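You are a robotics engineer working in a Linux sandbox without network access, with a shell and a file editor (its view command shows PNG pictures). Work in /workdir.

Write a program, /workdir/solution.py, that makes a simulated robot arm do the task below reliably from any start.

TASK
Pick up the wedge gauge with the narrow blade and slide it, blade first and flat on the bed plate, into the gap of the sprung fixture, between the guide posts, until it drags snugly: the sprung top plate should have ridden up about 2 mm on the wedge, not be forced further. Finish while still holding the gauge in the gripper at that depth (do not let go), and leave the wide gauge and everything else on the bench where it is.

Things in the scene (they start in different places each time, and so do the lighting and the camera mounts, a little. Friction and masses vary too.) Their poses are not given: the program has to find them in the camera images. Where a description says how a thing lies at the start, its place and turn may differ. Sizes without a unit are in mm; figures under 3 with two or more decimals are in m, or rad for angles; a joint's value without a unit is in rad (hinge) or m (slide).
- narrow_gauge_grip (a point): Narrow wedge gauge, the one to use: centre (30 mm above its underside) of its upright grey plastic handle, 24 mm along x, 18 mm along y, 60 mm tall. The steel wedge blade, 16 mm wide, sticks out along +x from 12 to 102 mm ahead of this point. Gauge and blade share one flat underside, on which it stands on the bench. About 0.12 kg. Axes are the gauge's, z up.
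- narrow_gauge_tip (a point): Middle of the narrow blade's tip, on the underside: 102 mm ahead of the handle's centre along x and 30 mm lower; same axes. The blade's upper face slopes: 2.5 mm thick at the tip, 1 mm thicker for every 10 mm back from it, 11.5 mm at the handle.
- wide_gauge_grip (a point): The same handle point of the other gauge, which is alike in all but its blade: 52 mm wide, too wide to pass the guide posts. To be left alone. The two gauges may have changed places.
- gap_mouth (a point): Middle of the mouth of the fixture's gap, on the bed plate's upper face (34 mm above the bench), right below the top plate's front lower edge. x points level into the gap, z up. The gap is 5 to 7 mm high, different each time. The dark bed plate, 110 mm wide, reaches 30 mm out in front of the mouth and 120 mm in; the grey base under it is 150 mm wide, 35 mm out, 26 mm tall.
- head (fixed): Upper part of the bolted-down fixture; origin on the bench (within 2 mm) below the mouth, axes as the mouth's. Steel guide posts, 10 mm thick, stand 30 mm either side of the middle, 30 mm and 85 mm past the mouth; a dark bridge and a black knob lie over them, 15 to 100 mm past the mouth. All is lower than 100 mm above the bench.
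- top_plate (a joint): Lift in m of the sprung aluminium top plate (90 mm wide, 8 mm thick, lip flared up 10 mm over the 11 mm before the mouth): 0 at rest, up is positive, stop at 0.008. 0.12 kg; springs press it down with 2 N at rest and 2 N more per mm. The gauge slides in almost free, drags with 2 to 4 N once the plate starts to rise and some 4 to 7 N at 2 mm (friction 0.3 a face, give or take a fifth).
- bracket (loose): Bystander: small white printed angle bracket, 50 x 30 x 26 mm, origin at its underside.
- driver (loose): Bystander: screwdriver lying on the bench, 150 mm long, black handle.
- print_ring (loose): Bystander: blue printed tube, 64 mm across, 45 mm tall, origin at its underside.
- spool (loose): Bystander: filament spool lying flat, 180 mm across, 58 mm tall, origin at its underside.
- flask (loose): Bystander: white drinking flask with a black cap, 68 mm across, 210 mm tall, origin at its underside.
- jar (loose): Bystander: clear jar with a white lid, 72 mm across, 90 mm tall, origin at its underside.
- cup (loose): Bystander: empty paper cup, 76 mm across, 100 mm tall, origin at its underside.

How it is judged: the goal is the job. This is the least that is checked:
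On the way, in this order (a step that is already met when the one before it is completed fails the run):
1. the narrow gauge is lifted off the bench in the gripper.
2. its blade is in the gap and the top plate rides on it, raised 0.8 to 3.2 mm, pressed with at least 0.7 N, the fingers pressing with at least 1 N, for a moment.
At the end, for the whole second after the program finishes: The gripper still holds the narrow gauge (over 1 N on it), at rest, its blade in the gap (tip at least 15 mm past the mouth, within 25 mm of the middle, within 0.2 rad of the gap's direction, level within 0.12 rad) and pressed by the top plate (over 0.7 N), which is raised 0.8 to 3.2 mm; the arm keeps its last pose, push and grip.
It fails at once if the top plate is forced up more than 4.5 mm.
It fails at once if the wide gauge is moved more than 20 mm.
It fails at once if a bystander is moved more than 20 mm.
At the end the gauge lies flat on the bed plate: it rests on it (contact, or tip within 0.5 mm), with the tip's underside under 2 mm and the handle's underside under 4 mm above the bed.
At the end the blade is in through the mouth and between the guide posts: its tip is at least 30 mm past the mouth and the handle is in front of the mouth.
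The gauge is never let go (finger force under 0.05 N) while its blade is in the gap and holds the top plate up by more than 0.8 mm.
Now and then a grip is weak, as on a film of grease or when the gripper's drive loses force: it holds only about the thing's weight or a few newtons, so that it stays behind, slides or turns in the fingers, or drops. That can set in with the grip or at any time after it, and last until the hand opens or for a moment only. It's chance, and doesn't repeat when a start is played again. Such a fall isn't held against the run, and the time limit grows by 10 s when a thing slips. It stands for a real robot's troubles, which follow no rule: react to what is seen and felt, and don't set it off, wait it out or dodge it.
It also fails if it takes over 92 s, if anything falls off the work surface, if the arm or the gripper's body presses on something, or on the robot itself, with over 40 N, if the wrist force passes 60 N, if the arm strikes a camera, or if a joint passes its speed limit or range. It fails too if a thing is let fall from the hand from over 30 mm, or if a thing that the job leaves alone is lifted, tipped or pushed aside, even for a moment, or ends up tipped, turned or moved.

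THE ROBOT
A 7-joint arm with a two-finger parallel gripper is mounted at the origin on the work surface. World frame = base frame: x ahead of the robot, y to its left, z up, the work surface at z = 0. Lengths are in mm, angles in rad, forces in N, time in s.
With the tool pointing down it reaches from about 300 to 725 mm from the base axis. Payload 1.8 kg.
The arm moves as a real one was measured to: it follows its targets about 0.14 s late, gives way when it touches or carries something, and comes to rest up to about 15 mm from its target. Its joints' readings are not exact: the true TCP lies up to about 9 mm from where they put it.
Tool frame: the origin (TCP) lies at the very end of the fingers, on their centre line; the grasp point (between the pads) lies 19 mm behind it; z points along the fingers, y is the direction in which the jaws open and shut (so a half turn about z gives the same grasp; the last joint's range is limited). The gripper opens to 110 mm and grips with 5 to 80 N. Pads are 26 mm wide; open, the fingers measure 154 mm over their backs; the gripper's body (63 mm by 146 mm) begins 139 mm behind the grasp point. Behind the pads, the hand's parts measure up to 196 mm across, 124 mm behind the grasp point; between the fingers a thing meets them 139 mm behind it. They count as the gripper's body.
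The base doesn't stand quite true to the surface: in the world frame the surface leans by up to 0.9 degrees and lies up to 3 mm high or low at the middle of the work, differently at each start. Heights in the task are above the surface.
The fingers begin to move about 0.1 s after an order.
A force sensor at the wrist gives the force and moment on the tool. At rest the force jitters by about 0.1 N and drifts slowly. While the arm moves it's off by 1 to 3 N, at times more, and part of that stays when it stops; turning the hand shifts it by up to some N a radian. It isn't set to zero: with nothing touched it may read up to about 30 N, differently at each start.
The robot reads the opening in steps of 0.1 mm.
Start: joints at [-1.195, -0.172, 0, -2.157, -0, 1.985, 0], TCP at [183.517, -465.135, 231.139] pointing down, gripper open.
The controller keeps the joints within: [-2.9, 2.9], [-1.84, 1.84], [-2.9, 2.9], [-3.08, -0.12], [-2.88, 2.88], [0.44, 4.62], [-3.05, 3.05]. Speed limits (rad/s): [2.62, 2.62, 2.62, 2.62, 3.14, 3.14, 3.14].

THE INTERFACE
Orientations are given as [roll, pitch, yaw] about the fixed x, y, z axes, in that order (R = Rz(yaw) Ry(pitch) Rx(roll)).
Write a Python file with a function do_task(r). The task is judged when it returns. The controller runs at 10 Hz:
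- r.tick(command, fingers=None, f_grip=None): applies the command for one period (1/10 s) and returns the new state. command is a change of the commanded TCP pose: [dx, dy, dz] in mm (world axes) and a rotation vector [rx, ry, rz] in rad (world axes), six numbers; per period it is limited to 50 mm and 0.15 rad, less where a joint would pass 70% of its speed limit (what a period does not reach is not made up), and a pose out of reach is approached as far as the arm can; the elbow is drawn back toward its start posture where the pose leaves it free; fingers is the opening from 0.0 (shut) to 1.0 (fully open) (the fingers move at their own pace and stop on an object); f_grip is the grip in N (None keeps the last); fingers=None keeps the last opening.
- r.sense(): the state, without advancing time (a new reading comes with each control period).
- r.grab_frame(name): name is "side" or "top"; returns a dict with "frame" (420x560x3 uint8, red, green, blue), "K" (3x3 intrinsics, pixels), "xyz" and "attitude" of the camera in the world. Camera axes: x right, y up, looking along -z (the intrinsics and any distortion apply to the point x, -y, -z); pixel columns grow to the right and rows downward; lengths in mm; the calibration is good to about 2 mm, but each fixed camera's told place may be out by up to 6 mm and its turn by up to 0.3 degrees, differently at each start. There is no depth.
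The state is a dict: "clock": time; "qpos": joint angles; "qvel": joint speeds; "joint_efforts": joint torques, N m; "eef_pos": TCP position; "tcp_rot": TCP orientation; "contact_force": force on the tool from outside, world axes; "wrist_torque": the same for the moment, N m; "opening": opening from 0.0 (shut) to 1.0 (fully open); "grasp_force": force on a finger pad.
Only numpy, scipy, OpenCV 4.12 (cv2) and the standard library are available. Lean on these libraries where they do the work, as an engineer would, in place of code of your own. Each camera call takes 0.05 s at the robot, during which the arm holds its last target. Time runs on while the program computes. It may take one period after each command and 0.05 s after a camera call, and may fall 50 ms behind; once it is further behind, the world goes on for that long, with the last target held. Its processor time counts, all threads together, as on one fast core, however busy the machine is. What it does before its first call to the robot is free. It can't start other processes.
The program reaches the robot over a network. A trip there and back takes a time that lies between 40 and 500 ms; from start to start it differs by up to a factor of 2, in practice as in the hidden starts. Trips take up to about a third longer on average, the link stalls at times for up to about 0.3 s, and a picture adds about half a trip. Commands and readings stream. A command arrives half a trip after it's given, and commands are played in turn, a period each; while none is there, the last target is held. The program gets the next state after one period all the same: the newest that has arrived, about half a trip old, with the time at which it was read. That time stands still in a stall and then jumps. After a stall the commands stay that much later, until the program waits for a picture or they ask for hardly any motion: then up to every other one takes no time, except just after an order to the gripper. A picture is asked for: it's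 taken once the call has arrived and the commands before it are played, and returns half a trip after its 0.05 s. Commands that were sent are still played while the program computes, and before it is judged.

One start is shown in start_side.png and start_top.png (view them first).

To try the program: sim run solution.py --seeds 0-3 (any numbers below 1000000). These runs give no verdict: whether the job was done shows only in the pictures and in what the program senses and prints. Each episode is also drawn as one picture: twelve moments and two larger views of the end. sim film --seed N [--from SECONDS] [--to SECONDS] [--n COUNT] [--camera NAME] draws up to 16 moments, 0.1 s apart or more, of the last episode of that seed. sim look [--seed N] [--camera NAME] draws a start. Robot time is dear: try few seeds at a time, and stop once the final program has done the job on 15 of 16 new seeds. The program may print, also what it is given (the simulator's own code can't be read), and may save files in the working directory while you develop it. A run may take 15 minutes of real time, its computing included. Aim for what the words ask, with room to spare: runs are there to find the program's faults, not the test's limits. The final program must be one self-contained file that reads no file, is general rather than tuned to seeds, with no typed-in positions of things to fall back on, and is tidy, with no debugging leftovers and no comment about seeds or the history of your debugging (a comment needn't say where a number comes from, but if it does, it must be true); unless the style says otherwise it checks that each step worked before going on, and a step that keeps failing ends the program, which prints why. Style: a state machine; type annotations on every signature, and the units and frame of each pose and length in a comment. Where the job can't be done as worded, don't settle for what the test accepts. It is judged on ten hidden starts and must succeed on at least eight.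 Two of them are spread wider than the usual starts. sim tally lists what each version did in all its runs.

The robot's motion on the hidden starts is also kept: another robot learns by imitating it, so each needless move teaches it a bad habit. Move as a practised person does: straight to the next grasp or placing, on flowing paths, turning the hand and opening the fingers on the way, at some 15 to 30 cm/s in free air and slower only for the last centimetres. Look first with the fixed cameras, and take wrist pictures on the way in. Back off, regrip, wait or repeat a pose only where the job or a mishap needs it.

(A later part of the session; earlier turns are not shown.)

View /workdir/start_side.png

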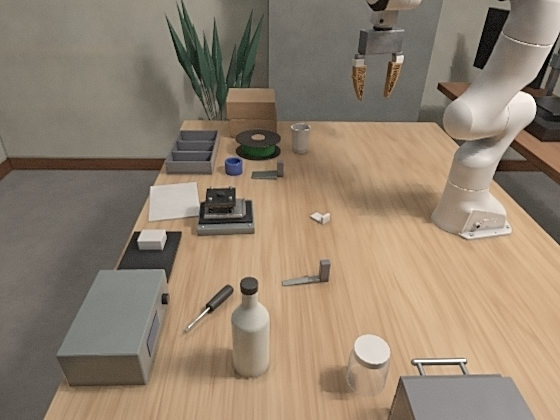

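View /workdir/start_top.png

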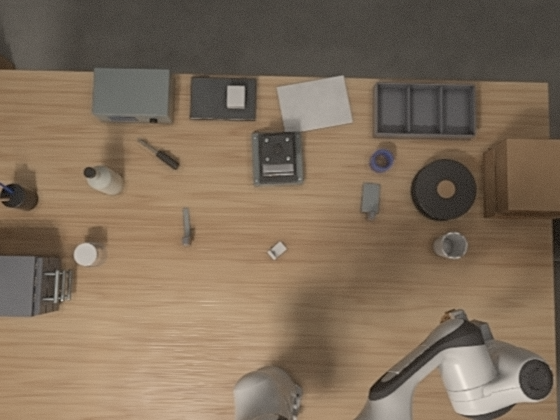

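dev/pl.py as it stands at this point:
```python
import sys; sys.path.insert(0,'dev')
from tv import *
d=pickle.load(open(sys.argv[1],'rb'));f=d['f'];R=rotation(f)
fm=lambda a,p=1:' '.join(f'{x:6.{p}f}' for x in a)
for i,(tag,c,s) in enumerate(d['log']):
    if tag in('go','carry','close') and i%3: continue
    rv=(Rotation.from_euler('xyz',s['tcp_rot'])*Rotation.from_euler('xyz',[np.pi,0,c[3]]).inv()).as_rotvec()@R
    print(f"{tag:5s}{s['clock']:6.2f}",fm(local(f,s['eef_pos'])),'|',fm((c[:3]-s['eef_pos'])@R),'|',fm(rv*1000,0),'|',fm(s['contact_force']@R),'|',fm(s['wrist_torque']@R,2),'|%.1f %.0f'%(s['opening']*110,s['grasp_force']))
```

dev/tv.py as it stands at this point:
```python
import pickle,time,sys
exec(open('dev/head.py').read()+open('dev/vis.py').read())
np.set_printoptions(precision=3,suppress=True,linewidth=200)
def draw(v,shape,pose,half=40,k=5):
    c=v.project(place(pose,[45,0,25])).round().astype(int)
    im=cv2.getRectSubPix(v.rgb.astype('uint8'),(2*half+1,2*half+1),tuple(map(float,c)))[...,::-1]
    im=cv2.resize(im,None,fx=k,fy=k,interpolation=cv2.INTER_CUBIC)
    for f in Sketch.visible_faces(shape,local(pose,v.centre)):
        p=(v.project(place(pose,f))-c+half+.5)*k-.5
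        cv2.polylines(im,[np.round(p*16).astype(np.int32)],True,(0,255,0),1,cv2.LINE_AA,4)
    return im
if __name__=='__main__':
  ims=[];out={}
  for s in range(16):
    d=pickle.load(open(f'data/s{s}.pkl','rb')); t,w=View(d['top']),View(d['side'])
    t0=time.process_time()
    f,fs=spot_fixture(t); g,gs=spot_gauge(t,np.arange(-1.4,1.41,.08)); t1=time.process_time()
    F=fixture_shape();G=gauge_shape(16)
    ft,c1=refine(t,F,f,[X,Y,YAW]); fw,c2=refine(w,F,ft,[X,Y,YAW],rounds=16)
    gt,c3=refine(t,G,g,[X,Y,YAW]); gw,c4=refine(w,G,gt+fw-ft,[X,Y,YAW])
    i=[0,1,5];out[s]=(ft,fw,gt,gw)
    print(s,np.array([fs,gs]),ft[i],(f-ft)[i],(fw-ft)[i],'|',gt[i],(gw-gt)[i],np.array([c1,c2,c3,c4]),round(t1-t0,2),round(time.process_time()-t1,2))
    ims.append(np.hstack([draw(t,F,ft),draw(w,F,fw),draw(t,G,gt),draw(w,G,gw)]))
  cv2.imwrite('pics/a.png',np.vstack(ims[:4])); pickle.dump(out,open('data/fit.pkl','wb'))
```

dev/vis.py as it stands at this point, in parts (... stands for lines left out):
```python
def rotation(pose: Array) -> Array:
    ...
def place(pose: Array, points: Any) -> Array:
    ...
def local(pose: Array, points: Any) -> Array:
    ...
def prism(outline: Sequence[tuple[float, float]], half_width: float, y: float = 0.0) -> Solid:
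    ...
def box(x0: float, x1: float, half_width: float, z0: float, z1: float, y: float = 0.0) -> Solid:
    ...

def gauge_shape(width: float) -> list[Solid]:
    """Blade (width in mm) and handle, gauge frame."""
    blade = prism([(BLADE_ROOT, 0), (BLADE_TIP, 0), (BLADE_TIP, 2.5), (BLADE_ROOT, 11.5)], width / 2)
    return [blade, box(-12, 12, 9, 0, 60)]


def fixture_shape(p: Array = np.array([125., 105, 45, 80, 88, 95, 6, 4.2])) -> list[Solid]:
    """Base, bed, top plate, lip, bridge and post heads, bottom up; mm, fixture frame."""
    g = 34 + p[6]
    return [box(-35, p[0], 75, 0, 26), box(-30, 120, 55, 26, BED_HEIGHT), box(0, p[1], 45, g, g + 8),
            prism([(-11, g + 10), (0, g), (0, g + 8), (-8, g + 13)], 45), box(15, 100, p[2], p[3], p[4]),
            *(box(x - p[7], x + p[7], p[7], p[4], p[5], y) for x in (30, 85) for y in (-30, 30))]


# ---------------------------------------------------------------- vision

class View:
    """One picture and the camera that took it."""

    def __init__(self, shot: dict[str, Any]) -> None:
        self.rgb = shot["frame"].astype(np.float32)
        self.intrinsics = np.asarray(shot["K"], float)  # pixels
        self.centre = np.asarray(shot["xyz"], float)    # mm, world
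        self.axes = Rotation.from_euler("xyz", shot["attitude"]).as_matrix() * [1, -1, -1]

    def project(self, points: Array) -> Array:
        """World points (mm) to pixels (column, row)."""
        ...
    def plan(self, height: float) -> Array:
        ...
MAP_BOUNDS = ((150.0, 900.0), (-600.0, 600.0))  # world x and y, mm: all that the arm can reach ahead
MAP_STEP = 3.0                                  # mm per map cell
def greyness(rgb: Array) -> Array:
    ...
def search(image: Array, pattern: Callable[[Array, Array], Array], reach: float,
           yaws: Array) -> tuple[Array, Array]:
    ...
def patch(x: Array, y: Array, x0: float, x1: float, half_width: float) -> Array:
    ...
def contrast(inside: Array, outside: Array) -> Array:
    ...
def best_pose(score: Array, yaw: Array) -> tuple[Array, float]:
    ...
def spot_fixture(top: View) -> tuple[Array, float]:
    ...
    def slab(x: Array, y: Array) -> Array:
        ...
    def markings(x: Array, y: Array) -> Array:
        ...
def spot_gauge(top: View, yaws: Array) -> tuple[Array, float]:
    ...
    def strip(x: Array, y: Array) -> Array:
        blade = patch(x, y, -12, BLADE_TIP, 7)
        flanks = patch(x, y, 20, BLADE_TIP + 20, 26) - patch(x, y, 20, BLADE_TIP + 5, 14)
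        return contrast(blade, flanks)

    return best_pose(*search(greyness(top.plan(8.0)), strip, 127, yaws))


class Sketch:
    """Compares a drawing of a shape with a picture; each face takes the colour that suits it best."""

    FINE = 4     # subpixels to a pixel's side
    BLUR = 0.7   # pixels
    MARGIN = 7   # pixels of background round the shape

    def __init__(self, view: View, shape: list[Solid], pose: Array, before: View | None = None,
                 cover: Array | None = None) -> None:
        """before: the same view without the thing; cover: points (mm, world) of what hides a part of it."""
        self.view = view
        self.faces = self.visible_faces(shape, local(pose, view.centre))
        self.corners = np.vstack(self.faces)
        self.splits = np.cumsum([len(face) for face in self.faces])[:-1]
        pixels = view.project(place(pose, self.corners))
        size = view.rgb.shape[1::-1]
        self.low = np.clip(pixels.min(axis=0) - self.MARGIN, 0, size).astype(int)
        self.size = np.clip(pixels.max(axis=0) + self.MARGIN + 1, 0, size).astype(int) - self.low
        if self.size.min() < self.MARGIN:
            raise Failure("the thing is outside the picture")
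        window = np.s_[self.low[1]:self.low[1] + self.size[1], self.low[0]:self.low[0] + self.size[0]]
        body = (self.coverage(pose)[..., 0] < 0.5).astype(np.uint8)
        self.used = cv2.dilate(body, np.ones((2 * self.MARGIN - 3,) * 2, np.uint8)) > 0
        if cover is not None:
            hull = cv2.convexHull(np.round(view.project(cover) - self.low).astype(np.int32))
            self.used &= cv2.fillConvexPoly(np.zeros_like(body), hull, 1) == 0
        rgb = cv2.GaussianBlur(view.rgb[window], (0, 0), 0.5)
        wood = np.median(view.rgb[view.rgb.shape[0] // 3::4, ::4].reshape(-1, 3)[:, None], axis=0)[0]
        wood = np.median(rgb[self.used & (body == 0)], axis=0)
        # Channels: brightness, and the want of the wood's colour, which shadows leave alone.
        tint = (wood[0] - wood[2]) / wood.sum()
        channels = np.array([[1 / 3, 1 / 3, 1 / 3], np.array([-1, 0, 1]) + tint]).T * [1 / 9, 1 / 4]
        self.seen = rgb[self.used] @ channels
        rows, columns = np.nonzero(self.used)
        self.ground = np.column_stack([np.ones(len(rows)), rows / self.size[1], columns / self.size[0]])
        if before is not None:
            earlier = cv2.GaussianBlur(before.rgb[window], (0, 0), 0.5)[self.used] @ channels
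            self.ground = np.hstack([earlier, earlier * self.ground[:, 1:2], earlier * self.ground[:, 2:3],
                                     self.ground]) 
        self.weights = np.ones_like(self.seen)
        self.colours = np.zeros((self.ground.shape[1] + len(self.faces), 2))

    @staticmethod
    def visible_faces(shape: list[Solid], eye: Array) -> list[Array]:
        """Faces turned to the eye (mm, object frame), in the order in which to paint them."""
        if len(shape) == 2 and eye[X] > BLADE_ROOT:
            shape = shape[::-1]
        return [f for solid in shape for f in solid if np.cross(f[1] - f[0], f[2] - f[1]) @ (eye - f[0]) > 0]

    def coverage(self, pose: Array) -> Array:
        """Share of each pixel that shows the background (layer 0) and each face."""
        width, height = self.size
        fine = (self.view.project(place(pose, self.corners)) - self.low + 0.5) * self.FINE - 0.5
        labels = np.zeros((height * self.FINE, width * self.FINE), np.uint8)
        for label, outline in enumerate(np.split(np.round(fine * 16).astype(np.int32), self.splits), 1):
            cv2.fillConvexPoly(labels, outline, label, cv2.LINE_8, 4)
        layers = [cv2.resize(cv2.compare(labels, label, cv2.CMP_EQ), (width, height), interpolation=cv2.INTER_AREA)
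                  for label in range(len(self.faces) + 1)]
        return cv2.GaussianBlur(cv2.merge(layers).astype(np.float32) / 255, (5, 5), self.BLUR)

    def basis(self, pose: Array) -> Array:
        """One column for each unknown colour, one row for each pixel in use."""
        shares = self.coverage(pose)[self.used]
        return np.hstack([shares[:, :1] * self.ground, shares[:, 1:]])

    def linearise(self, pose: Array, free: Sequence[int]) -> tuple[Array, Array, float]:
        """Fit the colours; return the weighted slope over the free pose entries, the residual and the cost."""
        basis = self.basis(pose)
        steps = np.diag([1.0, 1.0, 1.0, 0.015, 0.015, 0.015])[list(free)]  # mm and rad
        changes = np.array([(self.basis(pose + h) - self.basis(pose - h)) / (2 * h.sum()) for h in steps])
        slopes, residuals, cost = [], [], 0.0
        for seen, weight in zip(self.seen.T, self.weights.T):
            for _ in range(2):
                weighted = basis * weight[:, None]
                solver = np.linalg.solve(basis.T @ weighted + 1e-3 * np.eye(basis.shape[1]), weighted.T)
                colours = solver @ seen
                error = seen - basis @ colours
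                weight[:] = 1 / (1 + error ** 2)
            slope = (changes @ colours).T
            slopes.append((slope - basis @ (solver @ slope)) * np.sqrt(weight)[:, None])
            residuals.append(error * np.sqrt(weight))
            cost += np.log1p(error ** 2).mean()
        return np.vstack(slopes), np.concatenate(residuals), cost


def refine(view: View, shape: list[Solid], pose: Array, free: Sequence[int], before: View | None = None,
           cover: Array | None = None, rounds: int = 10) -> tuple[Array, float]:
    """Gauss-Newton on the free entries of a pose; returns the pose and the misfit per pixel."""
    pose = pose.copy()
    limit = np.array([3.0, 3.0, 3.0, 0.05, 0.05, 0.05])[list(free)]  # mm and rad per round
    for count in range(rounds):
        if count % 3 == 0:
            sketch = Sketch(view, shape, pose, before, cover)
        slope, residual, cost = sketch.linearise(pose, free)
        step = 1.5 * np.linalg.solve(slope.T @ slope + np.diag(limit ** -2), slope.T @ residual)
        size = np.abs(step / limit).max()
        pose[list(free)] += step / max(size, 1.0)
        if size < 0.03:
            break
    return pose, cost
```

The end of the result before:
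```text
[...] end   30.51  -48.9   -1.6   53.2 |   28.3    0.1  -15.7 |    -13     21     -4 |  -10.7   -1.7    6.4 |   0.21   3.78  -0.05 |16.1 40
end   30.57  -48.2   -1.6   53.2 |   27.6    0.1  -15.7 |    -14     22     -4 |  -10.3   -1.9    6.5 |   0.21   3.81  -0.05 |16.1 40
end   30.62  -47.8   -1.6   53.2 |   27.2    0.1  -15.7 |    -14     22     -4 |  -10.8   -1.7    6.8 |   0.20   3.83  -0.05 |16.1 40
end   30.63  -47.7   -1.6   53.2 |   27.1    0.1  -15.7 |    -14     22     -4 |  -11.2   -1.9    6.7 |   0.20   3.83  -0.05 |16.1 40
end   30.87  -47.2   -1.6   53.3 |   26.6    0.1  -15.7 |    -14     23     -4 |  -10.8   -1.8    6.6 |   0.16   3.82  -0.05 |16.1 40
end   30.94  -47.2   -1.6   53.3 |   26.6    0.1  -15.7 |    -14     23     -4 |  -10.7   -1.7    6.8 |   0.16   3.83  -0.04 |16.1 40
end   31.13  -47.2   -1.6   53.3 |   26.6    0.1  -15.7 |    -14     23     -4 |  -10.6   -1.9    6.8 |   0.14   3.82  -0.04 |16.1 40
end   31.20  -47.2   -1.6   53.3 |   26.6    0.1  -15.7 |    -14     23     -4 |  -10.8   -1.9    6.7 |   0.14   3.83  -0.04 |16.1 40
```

```bash
cd /workdir; python dev/pl.py data/exp_581.pkl | awk '/^(close|lift|fix2|w|touch|in|end)/ && NR%2==0'; cat > dev/t3.py <<'E'
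import sys; sys.path.insert(0,'dev')
from tv import *
rows=[]
for n in (579,581):
    d=pickle.load(open(f'data/exp_{n}.pkl','rb'));ims=[]
    for k in (2,3,4,5):
        v=View(d['pics'][k]); c=v.project(place(d['g'],[30,0,40]) if k==2 else place(d['f'],[-40,0,50])).round().astype(int)
        ims.append(cv2.resize(d['pics'][k]['frame'][c[1]-35:c[1]+35,c[0]-50:c[0]+50,::-1],None,fx=8,fy=8,interpolation=cv2.INTER_CUBIC))
    rows+=[np.hstack(ims[:2]),np.hstack(ims[2:])]
cv2.imwrite('pics/a.png',np.vstack(rows))
E
python dev/t3.py
```

View /workdir/pics/a.png

```text
close  9.60 -206.9  -50.9   20.3 |   -0.0   -2.7   -0.5 |     12      1     -5 |    1.7   -0.2    0.1 |  -0.00   0.02   0.01 |56.9 0
close 10.24 -207.0  -51.0   20.3 |   -0.0   -2.6   -0.5 |     12      1     -5 |    2.0   -0.1    0.7 |   0.02   0.09   0.00 |16.1 40
lift  10.64 -207.0  -51.0   20.3 |   -0.0   -2.6    1.2 |     12      1     -4 |    1.6   -0.1    0.5 |   0.01   0.09   0.01 |16.1 40
lift  10.80 -206.9  -51.0   20.3 |   -0.0   -2.6   12.5 |     12      1     -4 |    1.7    0.1    0.6 |   0.02   0.09  -0.00 |16.1 40
lift  11.03 -206.9  -51.0   20.3 |   -0.0   -2.6   29.5 |     12      1     -4 |    1.7   -0.0    0.6 |   0.02   0.09   0.00 |16.1 40
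lift  11.23 -206.8  -51.0   20.5 |   -0.2   -2.6   46.4 |     12      1     -4 |    1.7   -0.3   -1.0 |  -0.01   0.03   0.00 |16.1 40
lift  11.43 -206.7  -51.0   26.5 |   -0.3   -2.6   51.7 |     14      4     -4 |    2.0   -0.2   -1.9 |  -0.01   0.03   0.00 |16.1 40
lift  11.64 -205.3  -52.0   46.0 |   -1.7   -1.6   33.9 |     13      4     -4 |    2.6   -1.0   -1.2 |  -0.02   0.01   0.01 |16.1 40
lift  11.81 -204.8  -52.5   61.1 |   -2.2   -1.2   18.7 |     11      1     -3 |    1.0    0.3   -1.7 |  -0.01   0.03   0.00 |16.1 40
fix2  14.21 -135.0   -3.6   77.2 |   13.0    3.6    2.1 |      5    -11     -2 |    1.4   -0.3   -1.0 |   0.01   0.04   0.00 |16.1 40
fix2  14.41 -128.9    0.1   77.0 |    6.9   -0.1    2.4 |      7    -11      5 |    2.1   -0.2   -1.0 |   0.01   0.04  -0.00 |16.1 40
fix2  14.60 -125.9    1.9   76.6 |    3.9   -1.9    2.7 |      7    -11      9 |    1.6   -0.3   -1.1 |   0.01   0.04  -0.00 |16.1 40
fix2  14.83 -125.3    2.6   76.5 |    3.9   -2.9    1.7 |      8    -10     12 |    1.3   -0.2   -1.1 |  -0.00   0.07  -0.00 |16.1 40
fix2  14.93 -125.3    2.8   76.5 |    6.2   -4.7   -3.2 |      8    -10     18 |    1.5   -0.2   -1.0 |   0.00   0.07   0.00 |16.1 40
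fix2  15.19 -125.2    3.1   76.5 |    6.6   -5.4   -4.3 |      8    -10     20 |    1.9   -0.2   -1.0 |   0.00   0.07   0.00 |16.1 40
fix2  15.43 -125.3    3.0   75.6 |    6.8   -5.3   -3.4 |      9     -9     17 |    1.9    0.1   -0.8 |  -0.01   0.07   0.00 |16.1 40
fix2  15.64 -125.4    2.7   72.2 |    6.8   -5.0   -0.1 |     12     -3     12 |    2.5    0.0   -0.6 |  -0.01   0.04   0.01 |16.1 40
fix2  15.80 -125.1    2.5   70.1 |    6.5   -4.8    2.0 |     14     -0     10 |    2.2   -0.3   -1.3 |  -0.02   0.02  -0.00 |16.1 40
w     16.65 -124.3    2.4   69.9 |    5.7   -4.7    2.2 |     14     -0     10 |    1.9   -0.2   -0.8 |  -0.02   0.03   0.01 |16.1 40
touch 16.88 -124.3    2.4   69.9 |    5.7   -4.7    1.2 |     14     -0     10 |    1.9   -0.3   -1.1 |  -0.02   0.03   0.00 |16.1 40
touch 17.06 -124.3    2.4   69.9 |    5.7   -4.7   -0.8 |     14     -0     10 |    1.9   -0.3   -0.9 |  -0.02   0.03   0.01 |16.1 40
touch 17.27 -124.3    2.4   69.8 |    5.8   -4.8   -2.7 |     15     -0     10 |    2.0   -0.5   -1.2 |  -0.01   0.03  -0.00 |16.1 40
touch 17.39 -124.5    2.5   69.3 |    6.0   -4.8   -4.1 |     15      1      9 |    1.8   -0.3   -1.0 |  -0.02   0.04   0.00 |16.1 40
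touch 17.64 -124.3    2.5   66.9 |    5.7   -4.8   -3.7 |     15      1      9 |    2.0   -0.1   -0.9 |  -0.02   0.02  -0.01 |16.1 40
touch 17.86 -124.0    2.4   64.6 |    5.4   -4.7   -3.4 |     16      2      9 |    1.7    0.2   -0.9 |  -0.02   0.03   0.01 |16.1 40
touch 18.06 -123.6    2.3   62.7 |    5.1   -4.6   -3.6 |     16      2      9 |    1.7   -0.2   -1.0 |  -0.03   0.03   0.01 |16.1 40
touch 18.26 -123.3    2.2   60.9 |    4.8   -4.5   -3.7 |     16      2      9 |    2.3    0.0   -1.1 |  -0.02   0.02   0.01 |16.1 40
touch 18.48 -123.0    2.1   58.9 |    4.5   -4.5   -3.8 |     16      2      9 |    1.9   -0.1   -1.0 |  -0.02   0.03   0.00 |16.1 40
touch 18.68 -122.7    2.0   57.2 |    4.2   -4.4   -4.0 |     16      2      9 |    1.9    0.1   -1.0 |  -0.00   0.03  -0.00 |16.1 40
touch 18.86 -122.4    1.9   55.9 |    3.8   -4.2   -4.7 |     16      1      9 |    1.6    0.3    0.1 |   0.01   0.07   0.01 |16.1 40
touch 19.03 -121.8    1.6   55.7 |    3.3   -3.9   -6.5 |     16      0      9 |    1.3   -0.1    0.8 |   0.02   0.08   0.02 |16.1 40
touch 19.25 -121.2    1.2   54.9 |    2.7   -3.5   -7.8 |     15     -1      9 |    1.2   -0.2    1.5 |   0.04   0.10   0.02 |15.9 40
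touch 19.47 -120.6    0.9   54.1 |    2.1   -3.2   -9.0 |     14     -3      8 |    0.9    0.2    2.2 |   0.06   0.14   0.02 |15.9 40
touch 19.59 -120.3    0.7   53.7 |    1.7   -3.0  -10.5 |     14     -4      8 |    0.9    0.0    2.7 |   0.06   0.16   0.02 |15.9 40
w     19.88 -119.6    0.3   52.7 |    1.1   -2.6  -10.6 |     13     -5      8 |    0.6    0.4    3.6 |   0.10   0.21   0.03 |15.9 40
w     20.04 -119.2    0.0   52.1 |    0.7   -2.3  -10.0 |     13     -6      8 |   -0.2    0.2    4.3 |   0.11   0.26   0.03 |15.9 40
w     20.27 -118.8   -0.3   51.4 |    0.3   -2.0   -9.3 |     13     -7      7 |   -0.6    0.4    5.0 |   0.14   0.31   0.04 |15.9 40
w     20.47 -118.8   -0.3   51.4 |    0.3   -2.0   -9.3 |     13     -7      7 |   -0.5    0.3    5.0 |   0.14   0.33   0.04 |15.9 40
w     20.67 -118.8   -0.3   51.4 |    0.3   -2.0   -9.3 |     13     -7      7 |   -0.7    0.2    5.1 |   0.15   0.32   0.04 |15.9 40
in    21.42 -118.8   -0.3   51.4 |    1.8   -2.0   -9.3 |     13     -7      7 |   -0.5    0.3    5.0 |   0.14   0.31   0.05 |15.9 40
in    21.61 -118.8   -0.3   51.4 |    4.8   -2.0   -9.3 |     13     -7      7 |   -0.6    0.2    5.0 |   0.14   0.32   0.04 |15.9 40
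in    21.82 -118.7   -0.3   51.4 |    7.7   -2.0   -9.3 |     12     -7      8 |   -0.5   -0.3    5.0 |   0.04   0.32   0.02 |15.9 40
in    21.99 -117.9   -0.3   51.2 |    9.9   -2.1   -9.1 |     12     -9      8 |   -0.6    0.1    4.8 |  -0.02   0.33  -0.00 |15.9 40
in    22.22 -116.8    0.1   51.2 |   11.8   -2.4   -9.0 |     11    -10      7 |   -0.9   -0.3    4.9 |  -0.03   0.37  -0.00 |15.9 40
in    22.37 -115.0    0.3   51.2 |   12.9   -2.6   -9.1 |     10    -11      7 |   -0.9    0.4    5.2 |   0.00   0.39   0.01 |15.9 40
in    22.59 -111.1    0.3   51.4 |   12.0   -2.6   -9.2 |     10    -13      8 |   -0.6   -0.3    6.0 |   0.03   0.44   0.01 |15.9 40
in    22.78 -107.8    0.1   51.5 |   11.7   -2.4   -9.3 |      9    -15      8 |   -0.5    0.1    5.8 |   0.04   0.48   0.02 |15.9 40
in    23.02 -103.9   -0.2   51.7 |   10.8   -2.1   -9.5 |      8    -17      8 |   -0.6   -0.0    6.0 |   0.04   0.55   0.02 |15.9 40
in    23.19 -101.2   -0.4   51.8 |   11.1   -1.9   -9.6 |      8    -18      8 |   -1.0    0.1    6.1 |   0.05   0.59   0.02 |15.9 40
in    23.41  -97.6   -0.6   52.0 |   10.5   -1.7   -9.8 |      7    -20      8 |   -1.2   -0.3    6.4 |   0.05   0.65   0.02 |15.9 40
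in    23.62  -94.6   -0.7   52.3 |   10.5   -1.6  -10.1 |      7    -20      8 |   -1.2    0.1    6.7 |   0.04   0.69   0.01 |15.9 40
in    23.82  -91.6   -0.8   52.5 |   10.6   -1.5  -10.4 |      7    -20      8 |   -1.2    0.2    7.0 |   0.03   0.73   0.02 |15.9 40
in    24.02  -88.8   -0.8   52.8 |   10.7   -1.5  -10.7 |      7    -20      8 |   -0.9    0.5    7.2 |   0.03   0.76   0.01 |15.9 40
in    24.17  -86.8   -0.8   53.0 |   11.7   -1.5  -10.8 |      7    -20      8 |   -1.4   -0.4    7.0 |   0.02   0.78   0.01 |15.9 40
in    24.43  -83.6   -0.8   53.4 |   11.5   -1.5  -11.2 |      7    -18      8 |   -2.5   -0.1    8.0 |   0.02   1.00   0.01 |15.9 40
in    24.62  -82.0   -0.8   53.7 |   12.9   -1.5  -11.6 |      8    -16      8 |   -2.5   -0.1    8.0 |   0.02   1.15   0.02 |15.9 40
in    24.81  -80.4   -0.8   54.1 |   14.3   -1.5  -11.9 |      8    -14      8 |   -3.0   -0.1    8.3 |   0.01   1.31   0.02 |15.9 40
in    25.02  -78.6   -0.7   54.5 |   15.5   -1.6  -12.3 |      9    -11      8 |   -3.5    0.4    9.1 |   0.01   1.49   0.03 |15.9 40
in    25.23  -76.7   -0.7   54.8 |   16.7   -1.6  -12.7 |      9     -9      8 |   -3.5   -0.0    9.0 |   0.01   1.67   0.03 |15.9 40
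in    25.41  -75.1   -0.7   55.1 |   18.0   -1.6  -13.0 |     10     -7      8 |   -4.2    0.3    9.6 |   0.01   1.82   0.02 |15.9 40
in    25.59  -73.4   -0.7   55.5 |   19.4   -1.6  -13.3 |     10     -4      8 |   -4.8   -0.1   10.2 |   0.00   1.96   0.03 |15.9 40
in    25.82  -70.9   -0.7   55.8 |   19.9   -1.6  -13.6 |     10     -3      8 |   -4.6   -0.1   10.4 |   0.01   2.05   0.02 |15.9 40
in    25.98  -69.0   -0.7   56.0 |   21.0   -1.6  -13.9 |     10     -2      8 |   -4.8   -0.3    9.8 |   0.01   2.12   0.03 |15.9 40
in    26.22  -66.2   -0.7   56.4 |   21.1   -1.6  -14.2 |     11     -0      8 |   -4.8    0.1   10.3 |  -0.00   2.22   0.03 |15.9 40
in    26.42  -63.8   -0.7   56.6 |   21.8   -1.6  -14.5 |     11      1      8 |   -4.8   -0.1   10.5 |   0.00   2.31   0.02 |15.9 40
in    26.59  -61.8   -0.7   56.8 |   22.7   -1.6  -14.7 |     11      2      8 |   -5.4   -0.2   11.1 |  -0.01   2.40   0.02 |15.9 40
in    26.82  -59.3   -0.7   57.1 |   23.2   -1.6  -14.9 |     11      4      8 |   -5.7   -0.3   11.5 |  -0.01   2.53   0.02 |15.9 40
in    26.99  -57.6   -0.7   57.2 |   24.5   -1.7  -15.0 |     12      6      8 |   -5.6   -0.3   11.5 |  -0.02   2.63   0.03 |15.9 40
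in    27.22  -55.6   -0.6   57.3 |   25.6   -1.7  -15.2 |     12      8      8 |   -6.5   -0.2   11.3 |  -0.02   2.74   0.03 |15.9 40
in    27.34  -54.4   -0.6   57.4 |   27.3   -1.7  -15.2 |     12      9      8 |   -6.8   -0.0   11.7 |  -0.02   2.80   0.03 |15.9 40
in    27.62  -51.3   -0.6   57.5 |   27.3   -1.7  -15.4 |     13     11      8 |   -6.7   -0.0   11.4 |  -0.02   2.91   0.04 |15.9 40
in    27.82  -49.2   -0.6   57.6 |   28.1   -1.7  -15.4 |     13     13      8 |   -7.4   -0.2   11.9 |  -0.03   2.98   0.05 |15.9 40
end   28.02  -47.0   -0.6   57.6 |   27.5   -1.7  -15.5 |     13     14      8 |   -8.1   -0.1   11.7 |  -0.02   3.07   0.04 |15.9 40
end   28.23  -45.0   -0.6   57.7 |   25.4   -1.7  -15.5 |     13     16      8 |   -8.1   -0.4   11.6 |  -0.04   3.16   0.05 |15.9 40
end   28.43  -43.3   -0.6   57.7 |   23.7   -1.7  -15.6 |     14     18      8 |   -8.1    0.2   12.9 |  -0.02   3.26   0.05 |15.9 40
end   28.62  -43.1   -0.6   57.7 |   23.5   -1.7  -15.6 |     14     19      8 |   -8.3    0.1   12.4 |   0.02   3.25   0.06 |15.9 40
end   28.77  -43.1   -0.6   57.7 |   23.5   -1.7  -15.6 |     14     19      8 |   -8.5    0.1   12.6 |   0.02   3.25   0.05 |15.9 40
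end   29.02  -43.1   -0.6   57.7 |   23.5   -1.7  -15.6 |     14     19      9 |   -8.3    0.4   12.4 |   0.04   3.25   0.05 |15.9 40
```

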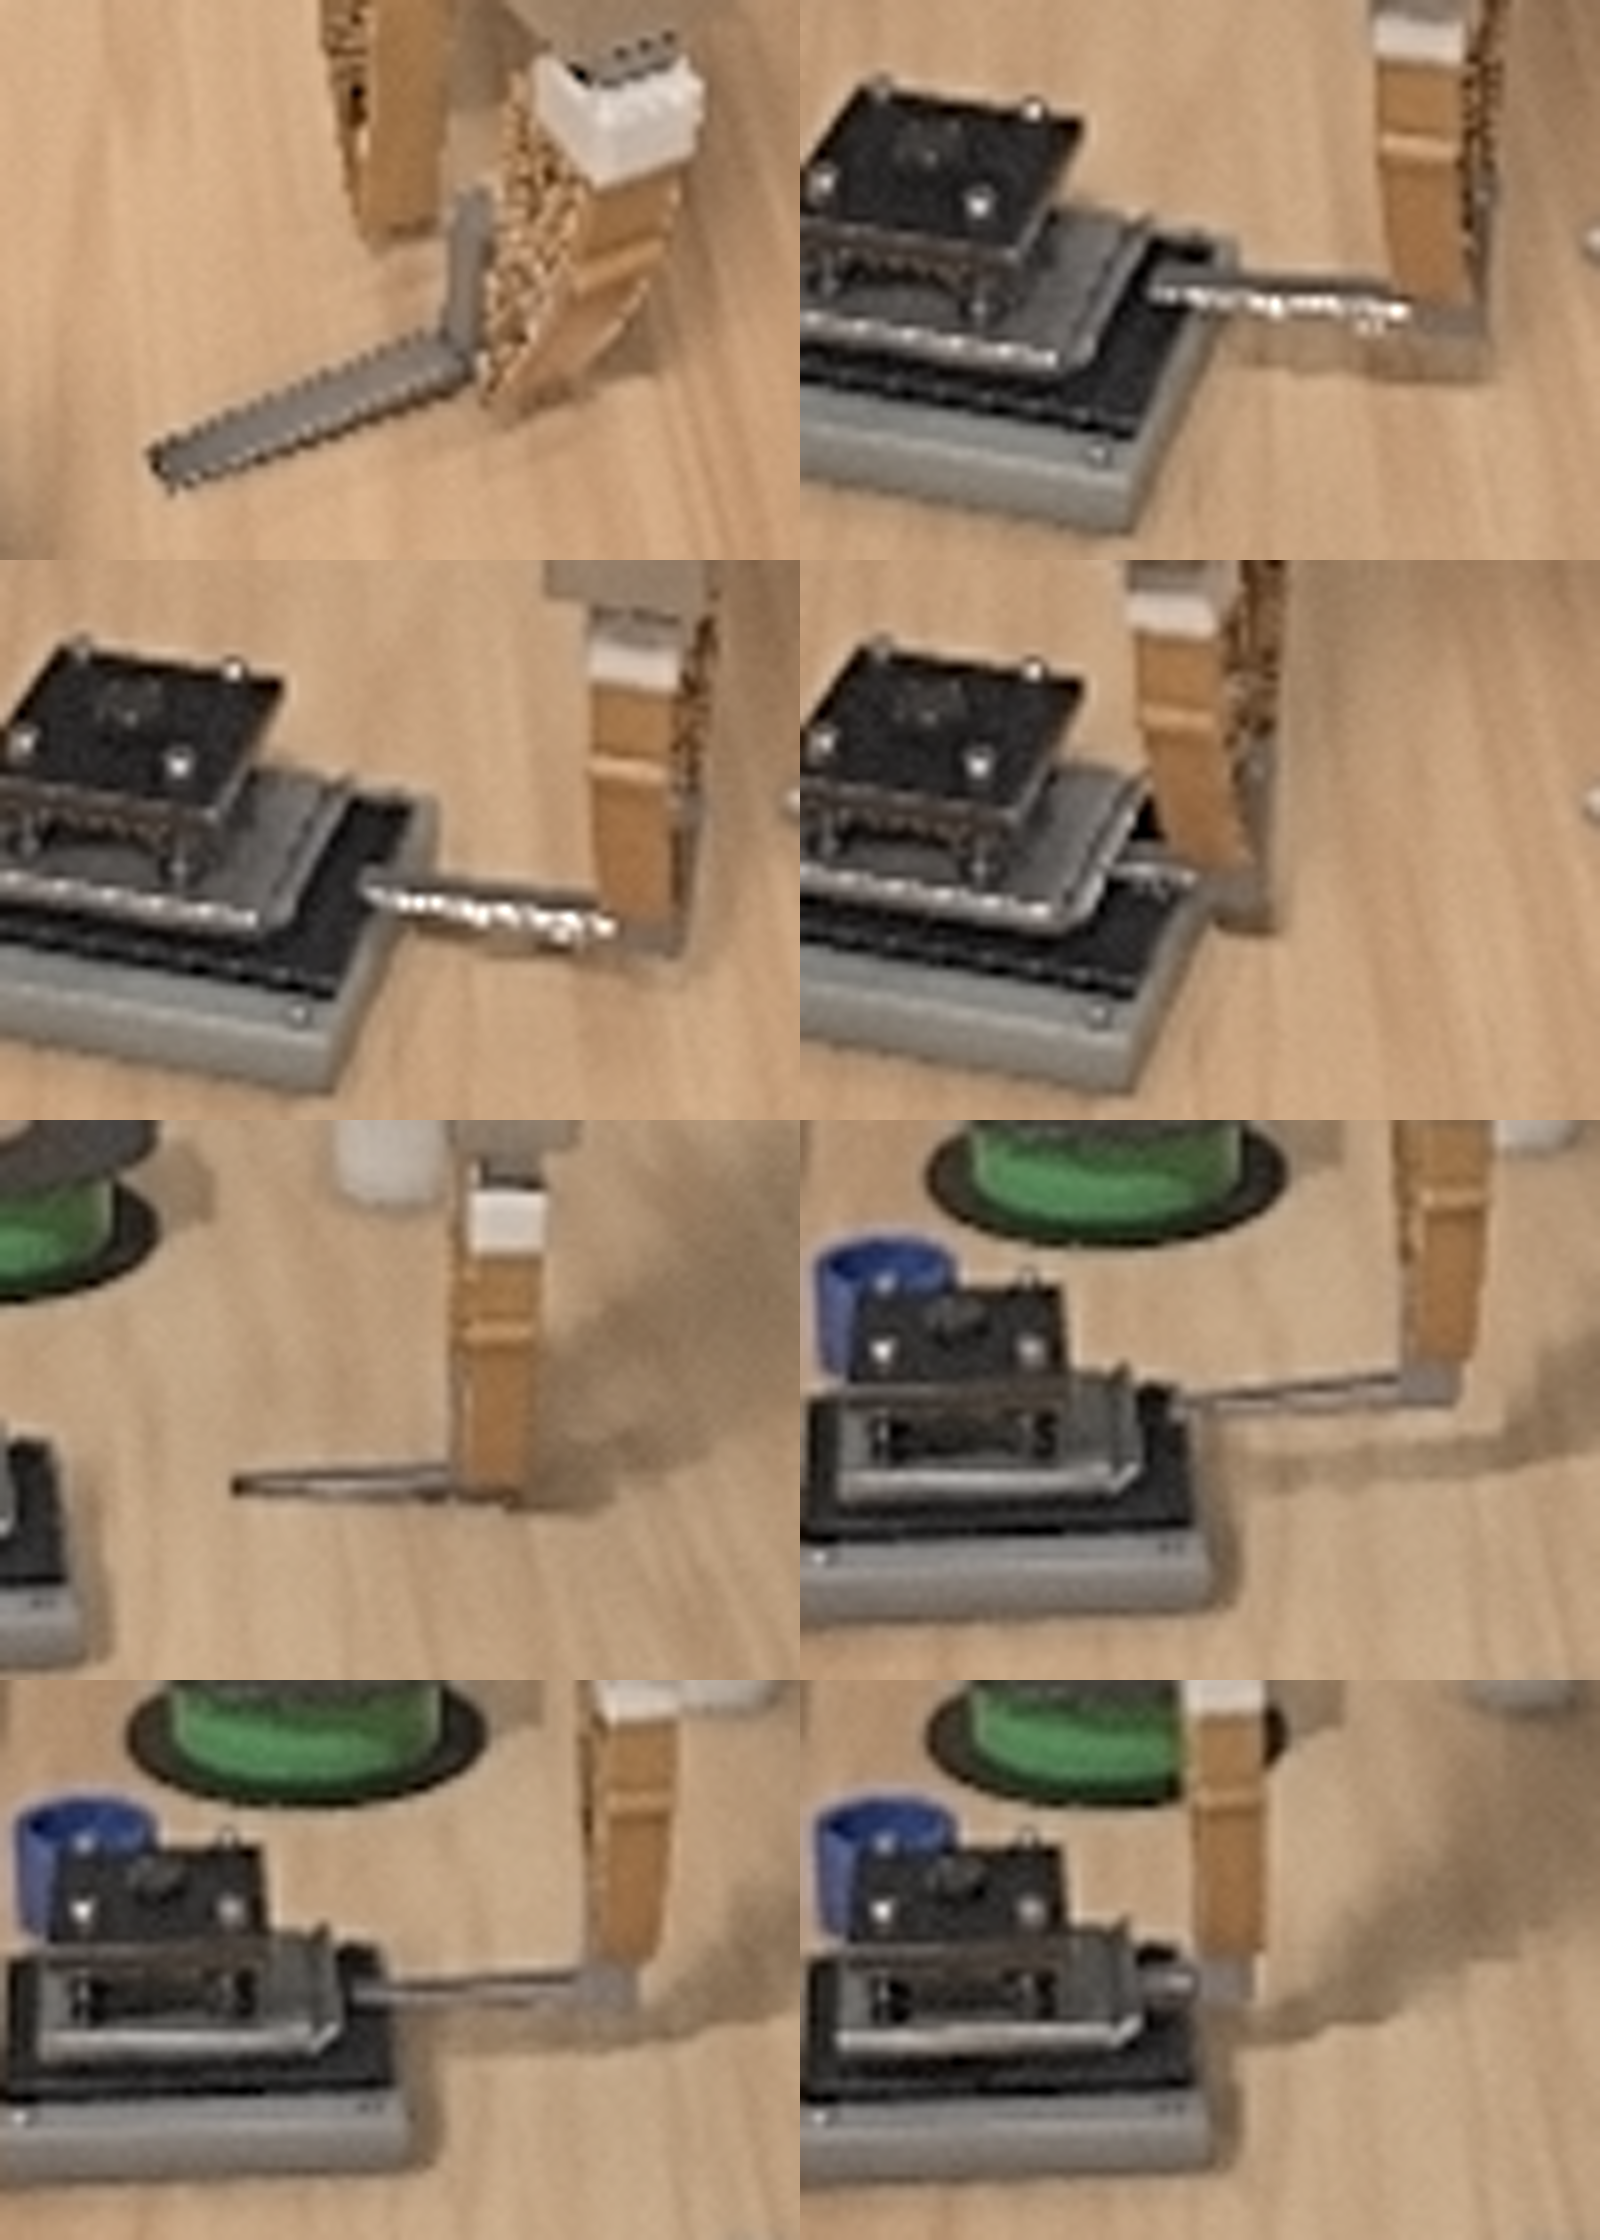

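```bash
cd /workdir; cat > dev/t4.py <<'E'
import sys; sys.path.insert(0,'dev')
from tv import *
fit=pickle.load(open('data/fit.pkl','rb'))
def shape(p):
    g=40
    return [box(-35,p[0],75,0,26), box(-30,120,55,26,34), box(0,p[1],45,g,g+8),
      prism([(-11,g+10),(0,g),(0,g+8),(p[7],g+p[8])],45),
      *(box(x-p[9],x+p[9],p[9],g+8,p[3],y) for x in (30,85) for y in (-30,30)),
      box(15,100,p[2],p[3],p[4]),
      *(box(x-p[6],x+p[6],p[6],p[4],p[5],y) for x in (30,85) for y in (-30,30))]
p=np.array([125.,105,45,80,88,95,4.2,-8,13,5])
D=[]
for s in (0,2,3,4,5,7,10,13,15):
    d=pickle.load(open(f'data/s{s}.pkl','rb'))
    D+=[[View(d['top']),fit[s][0]],[View(d['side']),fit[s][1]]]
def cost(p):
    c=0
    for v,q in D:
        k=Sketch(v,shape(p),q); k.linearise(q,[X]); c+=k.linearise(q,[X])[2]*k.used.sum()/3000
    return c
for it in range(3):
    for e in D: e[1],_=refine(e[0],shape(p),e[1],[X,Y,YAW],rounds=6)
    for i in range(len(p)):
        ds=np.array([-3,-1.5,0,1.5,3])*(1 if i not in(6,9) else .4)
        cs=[cost(p+np.eye(len(p))[i]*x) for x in ds]; a=np.polyfit(ds,cs,2)
        p[i]+=np.clip(-a[1]/2/a[0],ds[0],ds[-1]) if a[0]>0 else ds[np.argmin(cs)]
    print(p,cost(p),flush=True)
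print(np.array([D[i+1][1]-D[i][1] for i in range(0,len(D),2)])[:,[0,1,5]])
E
OPENBLAS_NUM_THREADS=1 python dev/t4.py &
cat > dev/t5.py <<'E'
import sys; sys.path.insert(0,'dev')
from tv import *
ims=[]
for n in (579,581):
    d=pickle.load(open(f'data/exp_{n}.pkl','rb'))
    V=[View(p) for p in d['pics']]
    c=V[1].project(place(d['f'],[20,0,45])).round().astype(int)
    cr=lambda a:cv2.resize(a[c[1]-25:c[1]+25,c[0]-35:c[0]+35,::-1].clip(0,255).astype('uint8'),None,fx=8,fy=8,interpolation=cv2.INTER_NEAREST)
    ims.append(np.hstack([cr(V[1].rgb),cr(V[5].rgb),cr(128+2*(V[5].rgb-V[4].rgb))]))
for n in (579,581):
    d=pickle.load(open(f'data/exp_{n}.pkl','rb'))
    v=View(d['pics'][3]);c=v.project(place(d['f'],[-70,0,45])).round().astype(int)
    cr=lambda a:cv2.resize(a[c[1]-25:c[1]+25,c[0]-35:c[0]+35,::-1].clip(0,255).astype('uint8'),None,fx=8,fy=8,interpolation=cv2.INTER_NEAREST)
    ims.append(np.hstack([cr(v.rgb),cr(np.dstack([3*(v.rgb[...,0]-v.rgb[...,2])]*3)),cr(np.dstack([255*greyness(v.rgb)]*3))]))
cv2.imwrite('pics/a.png',np.vstack(ims))
E
python dev/t5.py; wait
```

View /workdir/pics/a.png

```text
[122.    103.94   45.501  77.     85.141  93.337   3.913  -7.32   10.      6.2  ] 36.36070158920229
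[119.786 103.927  45.244  74.     84.34   92.951   3.84   -7.063   8.744   7.4  ] 35.94431401022112
[118.647 103.68   45.341  71.     84.048  92.914   3.829  -6.992   8.534   8.6  ] 35.833463801916714
[[-7.315  4.187  0.005]
 [-0.468  6.778 -0.002]
 [-1.035  1.091 -0.022]
 [ 6.094  6.434  0.008]
 [ 1.422  1.991  0.005]
 [ 1.18  -0.253 -0.016]
 [ 0.269  8.204  0.014]
 [-7.054  5.816  0.016]
 [-2.807  2.491 -0.001]]
```

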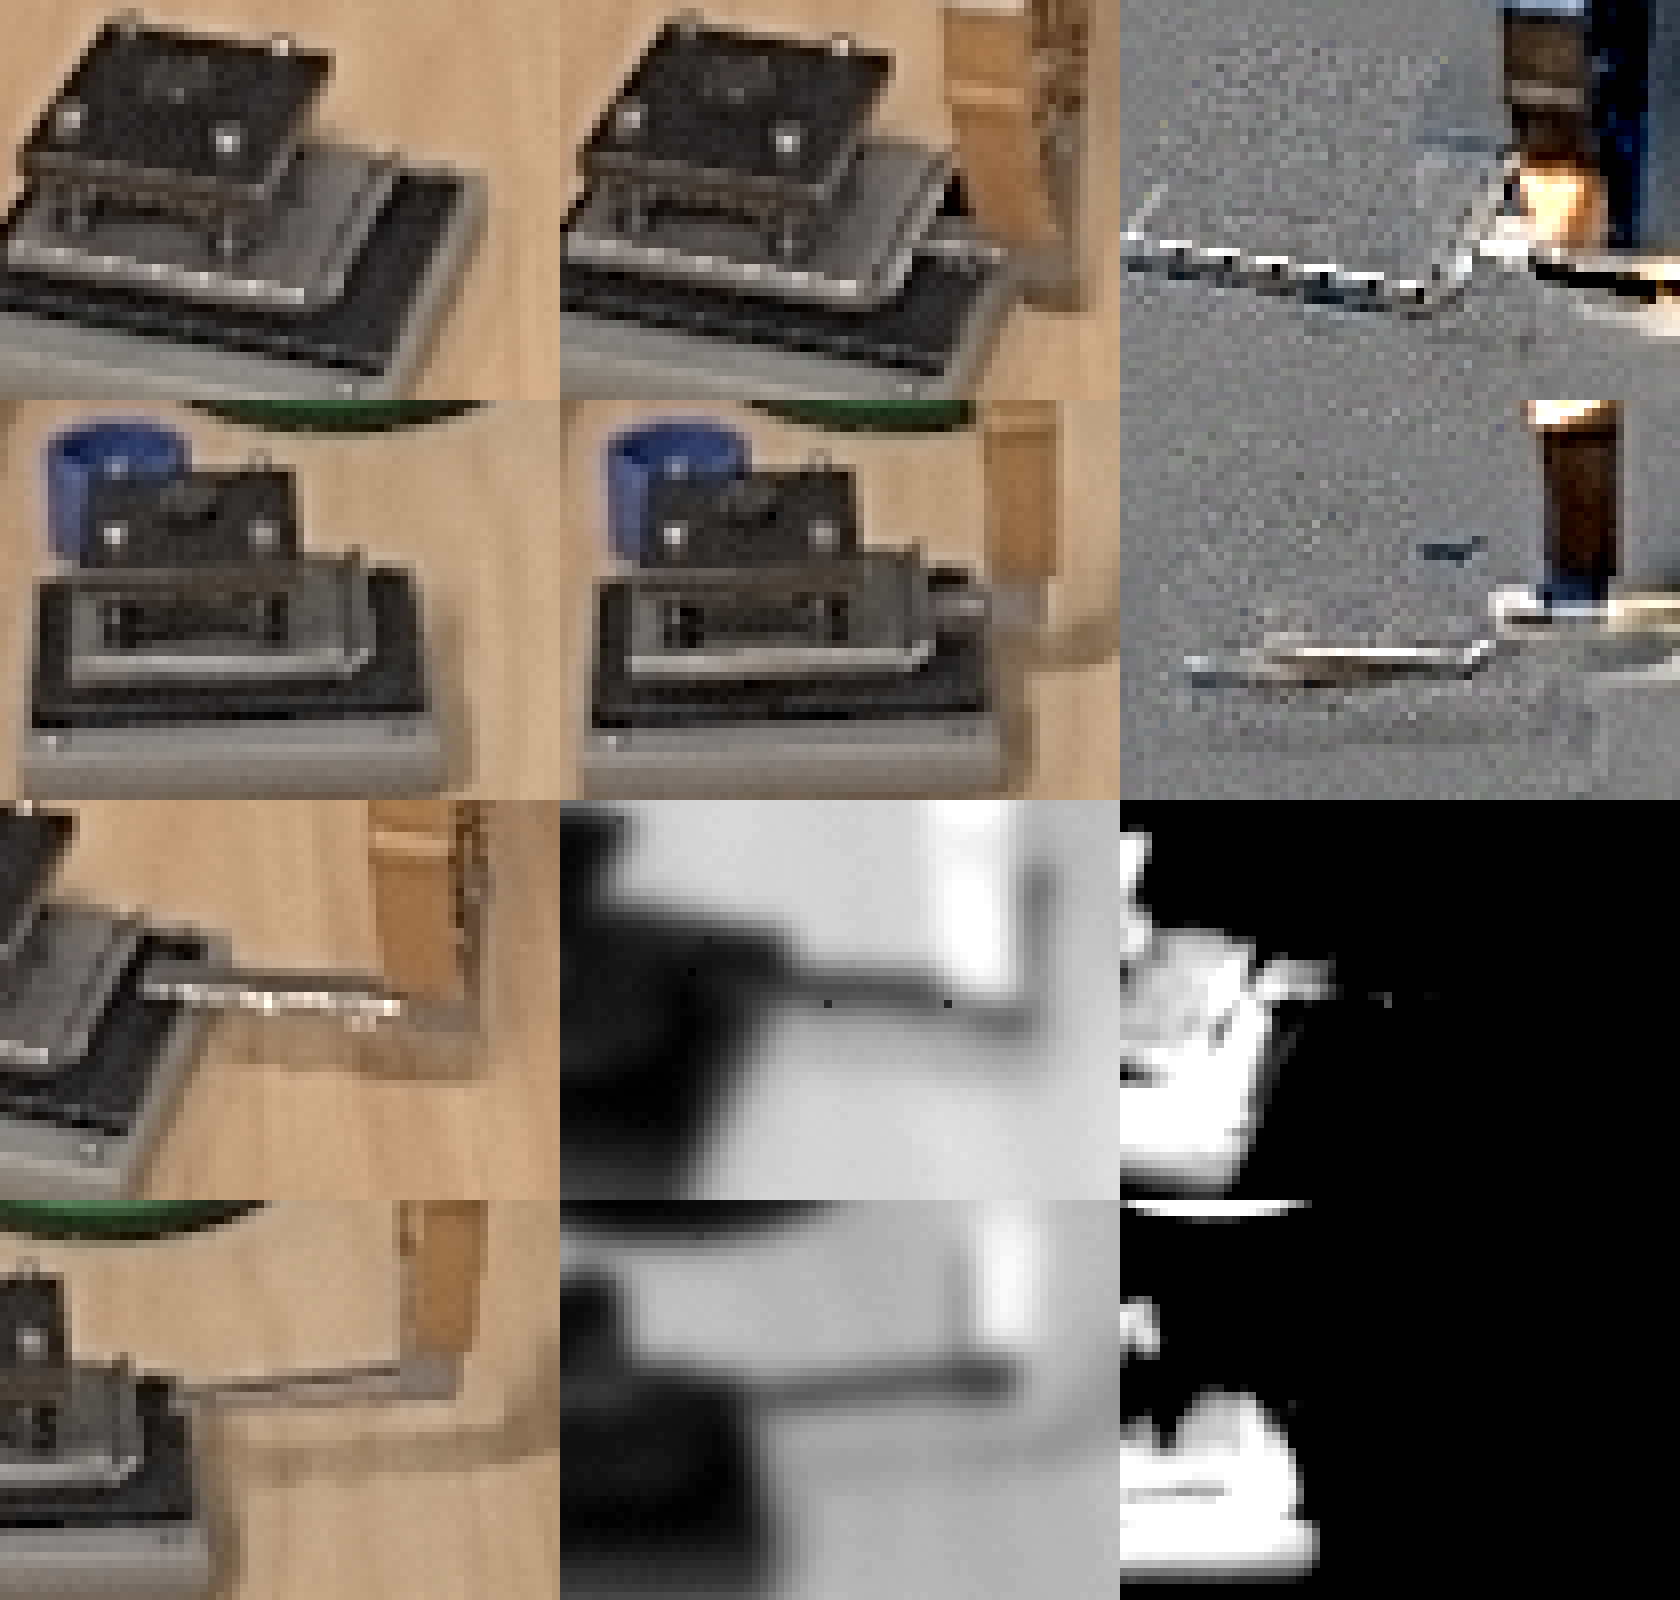

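```bash
cd /workdir; python - <<'E'
s=open('dev/vis.py').read()
a=s.index('def fixture_shape'); b=s.index('# ---------------------------------------------------------------- vision')
s=s[:a]+'''def fixture_shape() -> list[Solid]:
    """Base, bed, top plate, lip, sprung posts, bridge and post heads, bottom up; mm, fixture frame."""
    posts = [(x, y) for x in (30, 85) for y in (-30, 30)]
    return [box(-35, 120, 75, 0, 26), box(-30, 120, 55, 26, BED_HEIGHT), box(0, 104, 45, 40, 48),
            prism([(-11, 50), (0, 40), (0, 48), (-7, 50)], 45),
            *(box(x - 7, x + 7, 7, 48, 75, y) for x, y in posts), box(15, 100, 45, 75, 84),
            *(box(x - 4, x + 4, 4, 84, 93, y) for x, y in posts)]


'''+s[b:]
s=s.replace('''    def __init__(self, shot: dict[str, Any]) -> None:
        self.rgb = shot["frame"].astype(np.float32)
''','''    def __init__(self, shot: dict[str, Any], blurs: tuple[float, float] = (0.7, 2.0)) -> None:
        self.rgb = shot["frame"].astype(np.float32)
        self.blurs = blurs                              # pixels: of brightness, of colour
        self.channels = (cv2.GaussianBlur(cv2.cvtColor(self.rgb, cv2.COLOR_RGB2GRAY), (0, 0), 0.6) / NOISE[0],
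                         (self.rgb[..., 0] - self.rgb[..., 2]) / NOISE[1])
''')
s=s.replace('class View:','NOISE = [8.0, 2.0]\n\nclass View:')
a=s.index('class Sketch'); b=s.index('def refine')
s=s[:a]+'''class Sketch:
    """Compares a drawing of a shape with a picture; each face takes the shade that suits it best."""

    FINE = 4    # subpixels to a pixel's side
    MARGIN = 7  # pixels of background round the shape

    def __init__(self, view: View, shape: list[Solid], pose: Array, before: View | None = None,
                 cover: Array | None = None) -> None:
        """before: the same view without the thing; cover: corners (mm, world) of what hides a part of it."""
        self.view = view
        self.faces = self.visible_faces(shape, local(pose, view.centre))
        self.corners = np.vstack(self.faces)
        self.splits = np.cumsum([len(face) for face in self.faces])[:-1]
        pixels = view.project(place(pose, self.corners))
        size = view.rgb.shape[1::-1]
        self.low = np.clip(pixels.min(axis=0) - self.MARGIN, 0, size).astype(int)
        self.size = np.clip(pixels.max(axis=0) + self.MARGIN + 1, 0, size).astype(int) - self.low
        if self.size.min() < self.MARGIN:
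            raise Failure("the thing is outside the picture")
        body = (self.coverage(pose)[..., 0] < 0.5).astype(np.uint8)
        self.used = cv2.dilate(body, np.ones((2 * self.MARGIN - 3,) * 2, np.uint8)) > 0
        if cover is not None:
            hull = cv2.convexHull(np.round(view.project(cover) - self.low).astype(np.int32))
            self.used &= cv2.fillConvexPoly(np.zeros_like(body), hull, 1) == 0
        rows, columns = np.nonzero(self.used)
        where = rows + self.low[1], columns + self.low[0]
        ramps = np.column_stack([np.ones(len(rows)), rows / self.size[1], columns / self.size[0]])
        self.seen = [channel[where] for channel in view.channels]
        self.grounds = [ramps] * 2 if before is None else [ramps * c[where][:, None] for c in before.channels]
        self.weights = np.ones((2, len(rows)))

    @staticmethod
    def visible_faces(shape: list[Solid], eye: Array) -> list[Array]:
        """Faces turned to the eye (mm, object frame), in the order in which to paint them."""
        if len(shape) == 2 and eye[X] > BLADE_ROOT:
            shape = shape[::-1]
        return [f for solid in shape for f in solid if np.cross(f[1] - f[0], f[2] - f[1]) @ (eye - f[0]) > 0]

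    def coverage(self, pose: Array) -> Array:
        """Share of each pixel that shows the background (layer 0) and each face."""
        width, height = self.size
        fine = (self.view.project(place(pose, self.corners)) - self.low + 0.5) * self.FINE - 0.5
        labels = np.zeros((height * self.FINE, width * self.FINE), np.uint8)
        for label, outline in enumerate(np.split(np.round(fine * 16).astype(np.int32), self.splits), 1):
            cv2.fillConvexPoly(labels, outline, label, cv2.LINE_8, 4)
        layers = [cv2.resize(cv2.compare(labels, label, cv2.CMP_EQ), (width, height), interpolation=cv2.INTER_AREA)
                  for label in range(len(self.faces) + 1)]
        return cv2.merge(layers).astype(np.float32) / 255

    def bases(self, pose: Array) -> list[Array]:
        """Per channel, a column for each unknown shade and a row for each pixel in use.

        Brightness differs from face to face; colour is the same all over the (grey) thing."""
        layers = self.coverage(pose)
        faces = cv2.GaussianBlur(layers, (0, 0), self.view.blurs[0])[self.used]
        clear = cv2.GaussianBlur(layers[..., 0], (0, 0), self.view.blurs[1])[self.used][:, None]
        return [np.hstack([faces[:, :1] * self.grounds[0], faces[:, 1:]]),
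                np.hstack([clear * self.grounds[1], 1 - clear])]

    def compare(self, pose: Array, free: Sequence[int] = ()) -> tuple[Array, Array, float]:
        """Weighted slopes over the free entries of the pose, weighted residuals, and the misfit per pixel."""
        steps = np.diag([1.0, 1.0, 1.0, 0.015, 0.015, 0.015])[list(free)]  # mm and rad
        pairs = [(self.bases(pose + step), self.bases(pose - step), 2 * step.sum()) for step in steps]
        slopes, residuals, misfit = [], [], 0.0
        for i, (basis, seen, weight) in enumerate(zip(self.bases(pose), self.seen, self.weights)):
            for _ in range(3):
                weighted = basis.T * weight
                normal = weighted @ basis + 1e-3 * np.eye(basis.shape[1])
                shades = np.linalg.solve(normal, weighted @ seen)
                error = seen - basis @ shades
                weight[:] = 1 / (1 + error ** 2)
            slope = np.reshape([(up[i] - down[i]) @ shades / span for up, down, span in pairs], (-1, len(seen))).T
            slope -= basis @ np.linalg.solve(normal, weighted @ slope)
            slopes.append(slope * np.sqrt(weight)[:, None])
            residuals.append(error * np.sqrt(weight))
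            misfit += np.log1p(error ** 2).mean()
        return np.vstack(slopes), np.concatenate(residuals), misfit


'''+s[b:]
s=s.replace('sketch.linearise','sketch.compare')
s=s.replace('''        return contrast(blade, flanks)
''','''        left, right = flanks * (y > 0), flanks * (y < 0)
        return contrast(blade, left) + contrast(blade, right) - blade / blade.sum()
''')
open('dev/vis.py','w').write(s)
E
cat > dev/t6.py <<'E'
import sys; sys.path.insert(0,'dev')
import tv
from tv import *
fit=pickle.load(open('data/fit.pkl','rb'))
S=[0,1,2,3,4,5,7,8,9,10,12,13,14,15]
D={s:pickle.load(open(f'data/s{s}.pkl','rb')) for s in S}
G=gauge_shape(16)
for cam,k in (('top',2),('side',3)):
  for b in [(.5,2),(.7,2),(.9,2),(1.1,2),(.7,.7),(.7,1),(.7,1.5),(.7,2.5),(.7,3)]:
    print(cam,b,np.mean([refine(View(D[s][cam],b),G,fit[s][k],[X,Y,YAW],rounds=4)[1] for s in S]).round(3))
E
OPENBLAS_NUM_THREADS=1 python dev/t6.py
```

```text
top (0.5, 2) 1.321
top (0.7, 2) 1.277
top (0.9, 2) 1.257
top (1.1, 2) 1.252
top (0.7, 0.7) 1.976
top (0.7, 1) 1.779
top (0.7, 1.5) 1.488
top (0.7, 2.5) 1.316
top (0.7, 3) 1.537
side (0.5, 2) 1.88
side (0.7, 2) 1.848
side (0.9, 2) 1.85
side (1.1, 2) 1.872
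side (0.7, 0.7) 2.211
side (0.7, 1) 2.055
side (0.7, 1.5) 1.858
side (0.7, 2.5) 1.996
side (0.7, 3) 2.138
```

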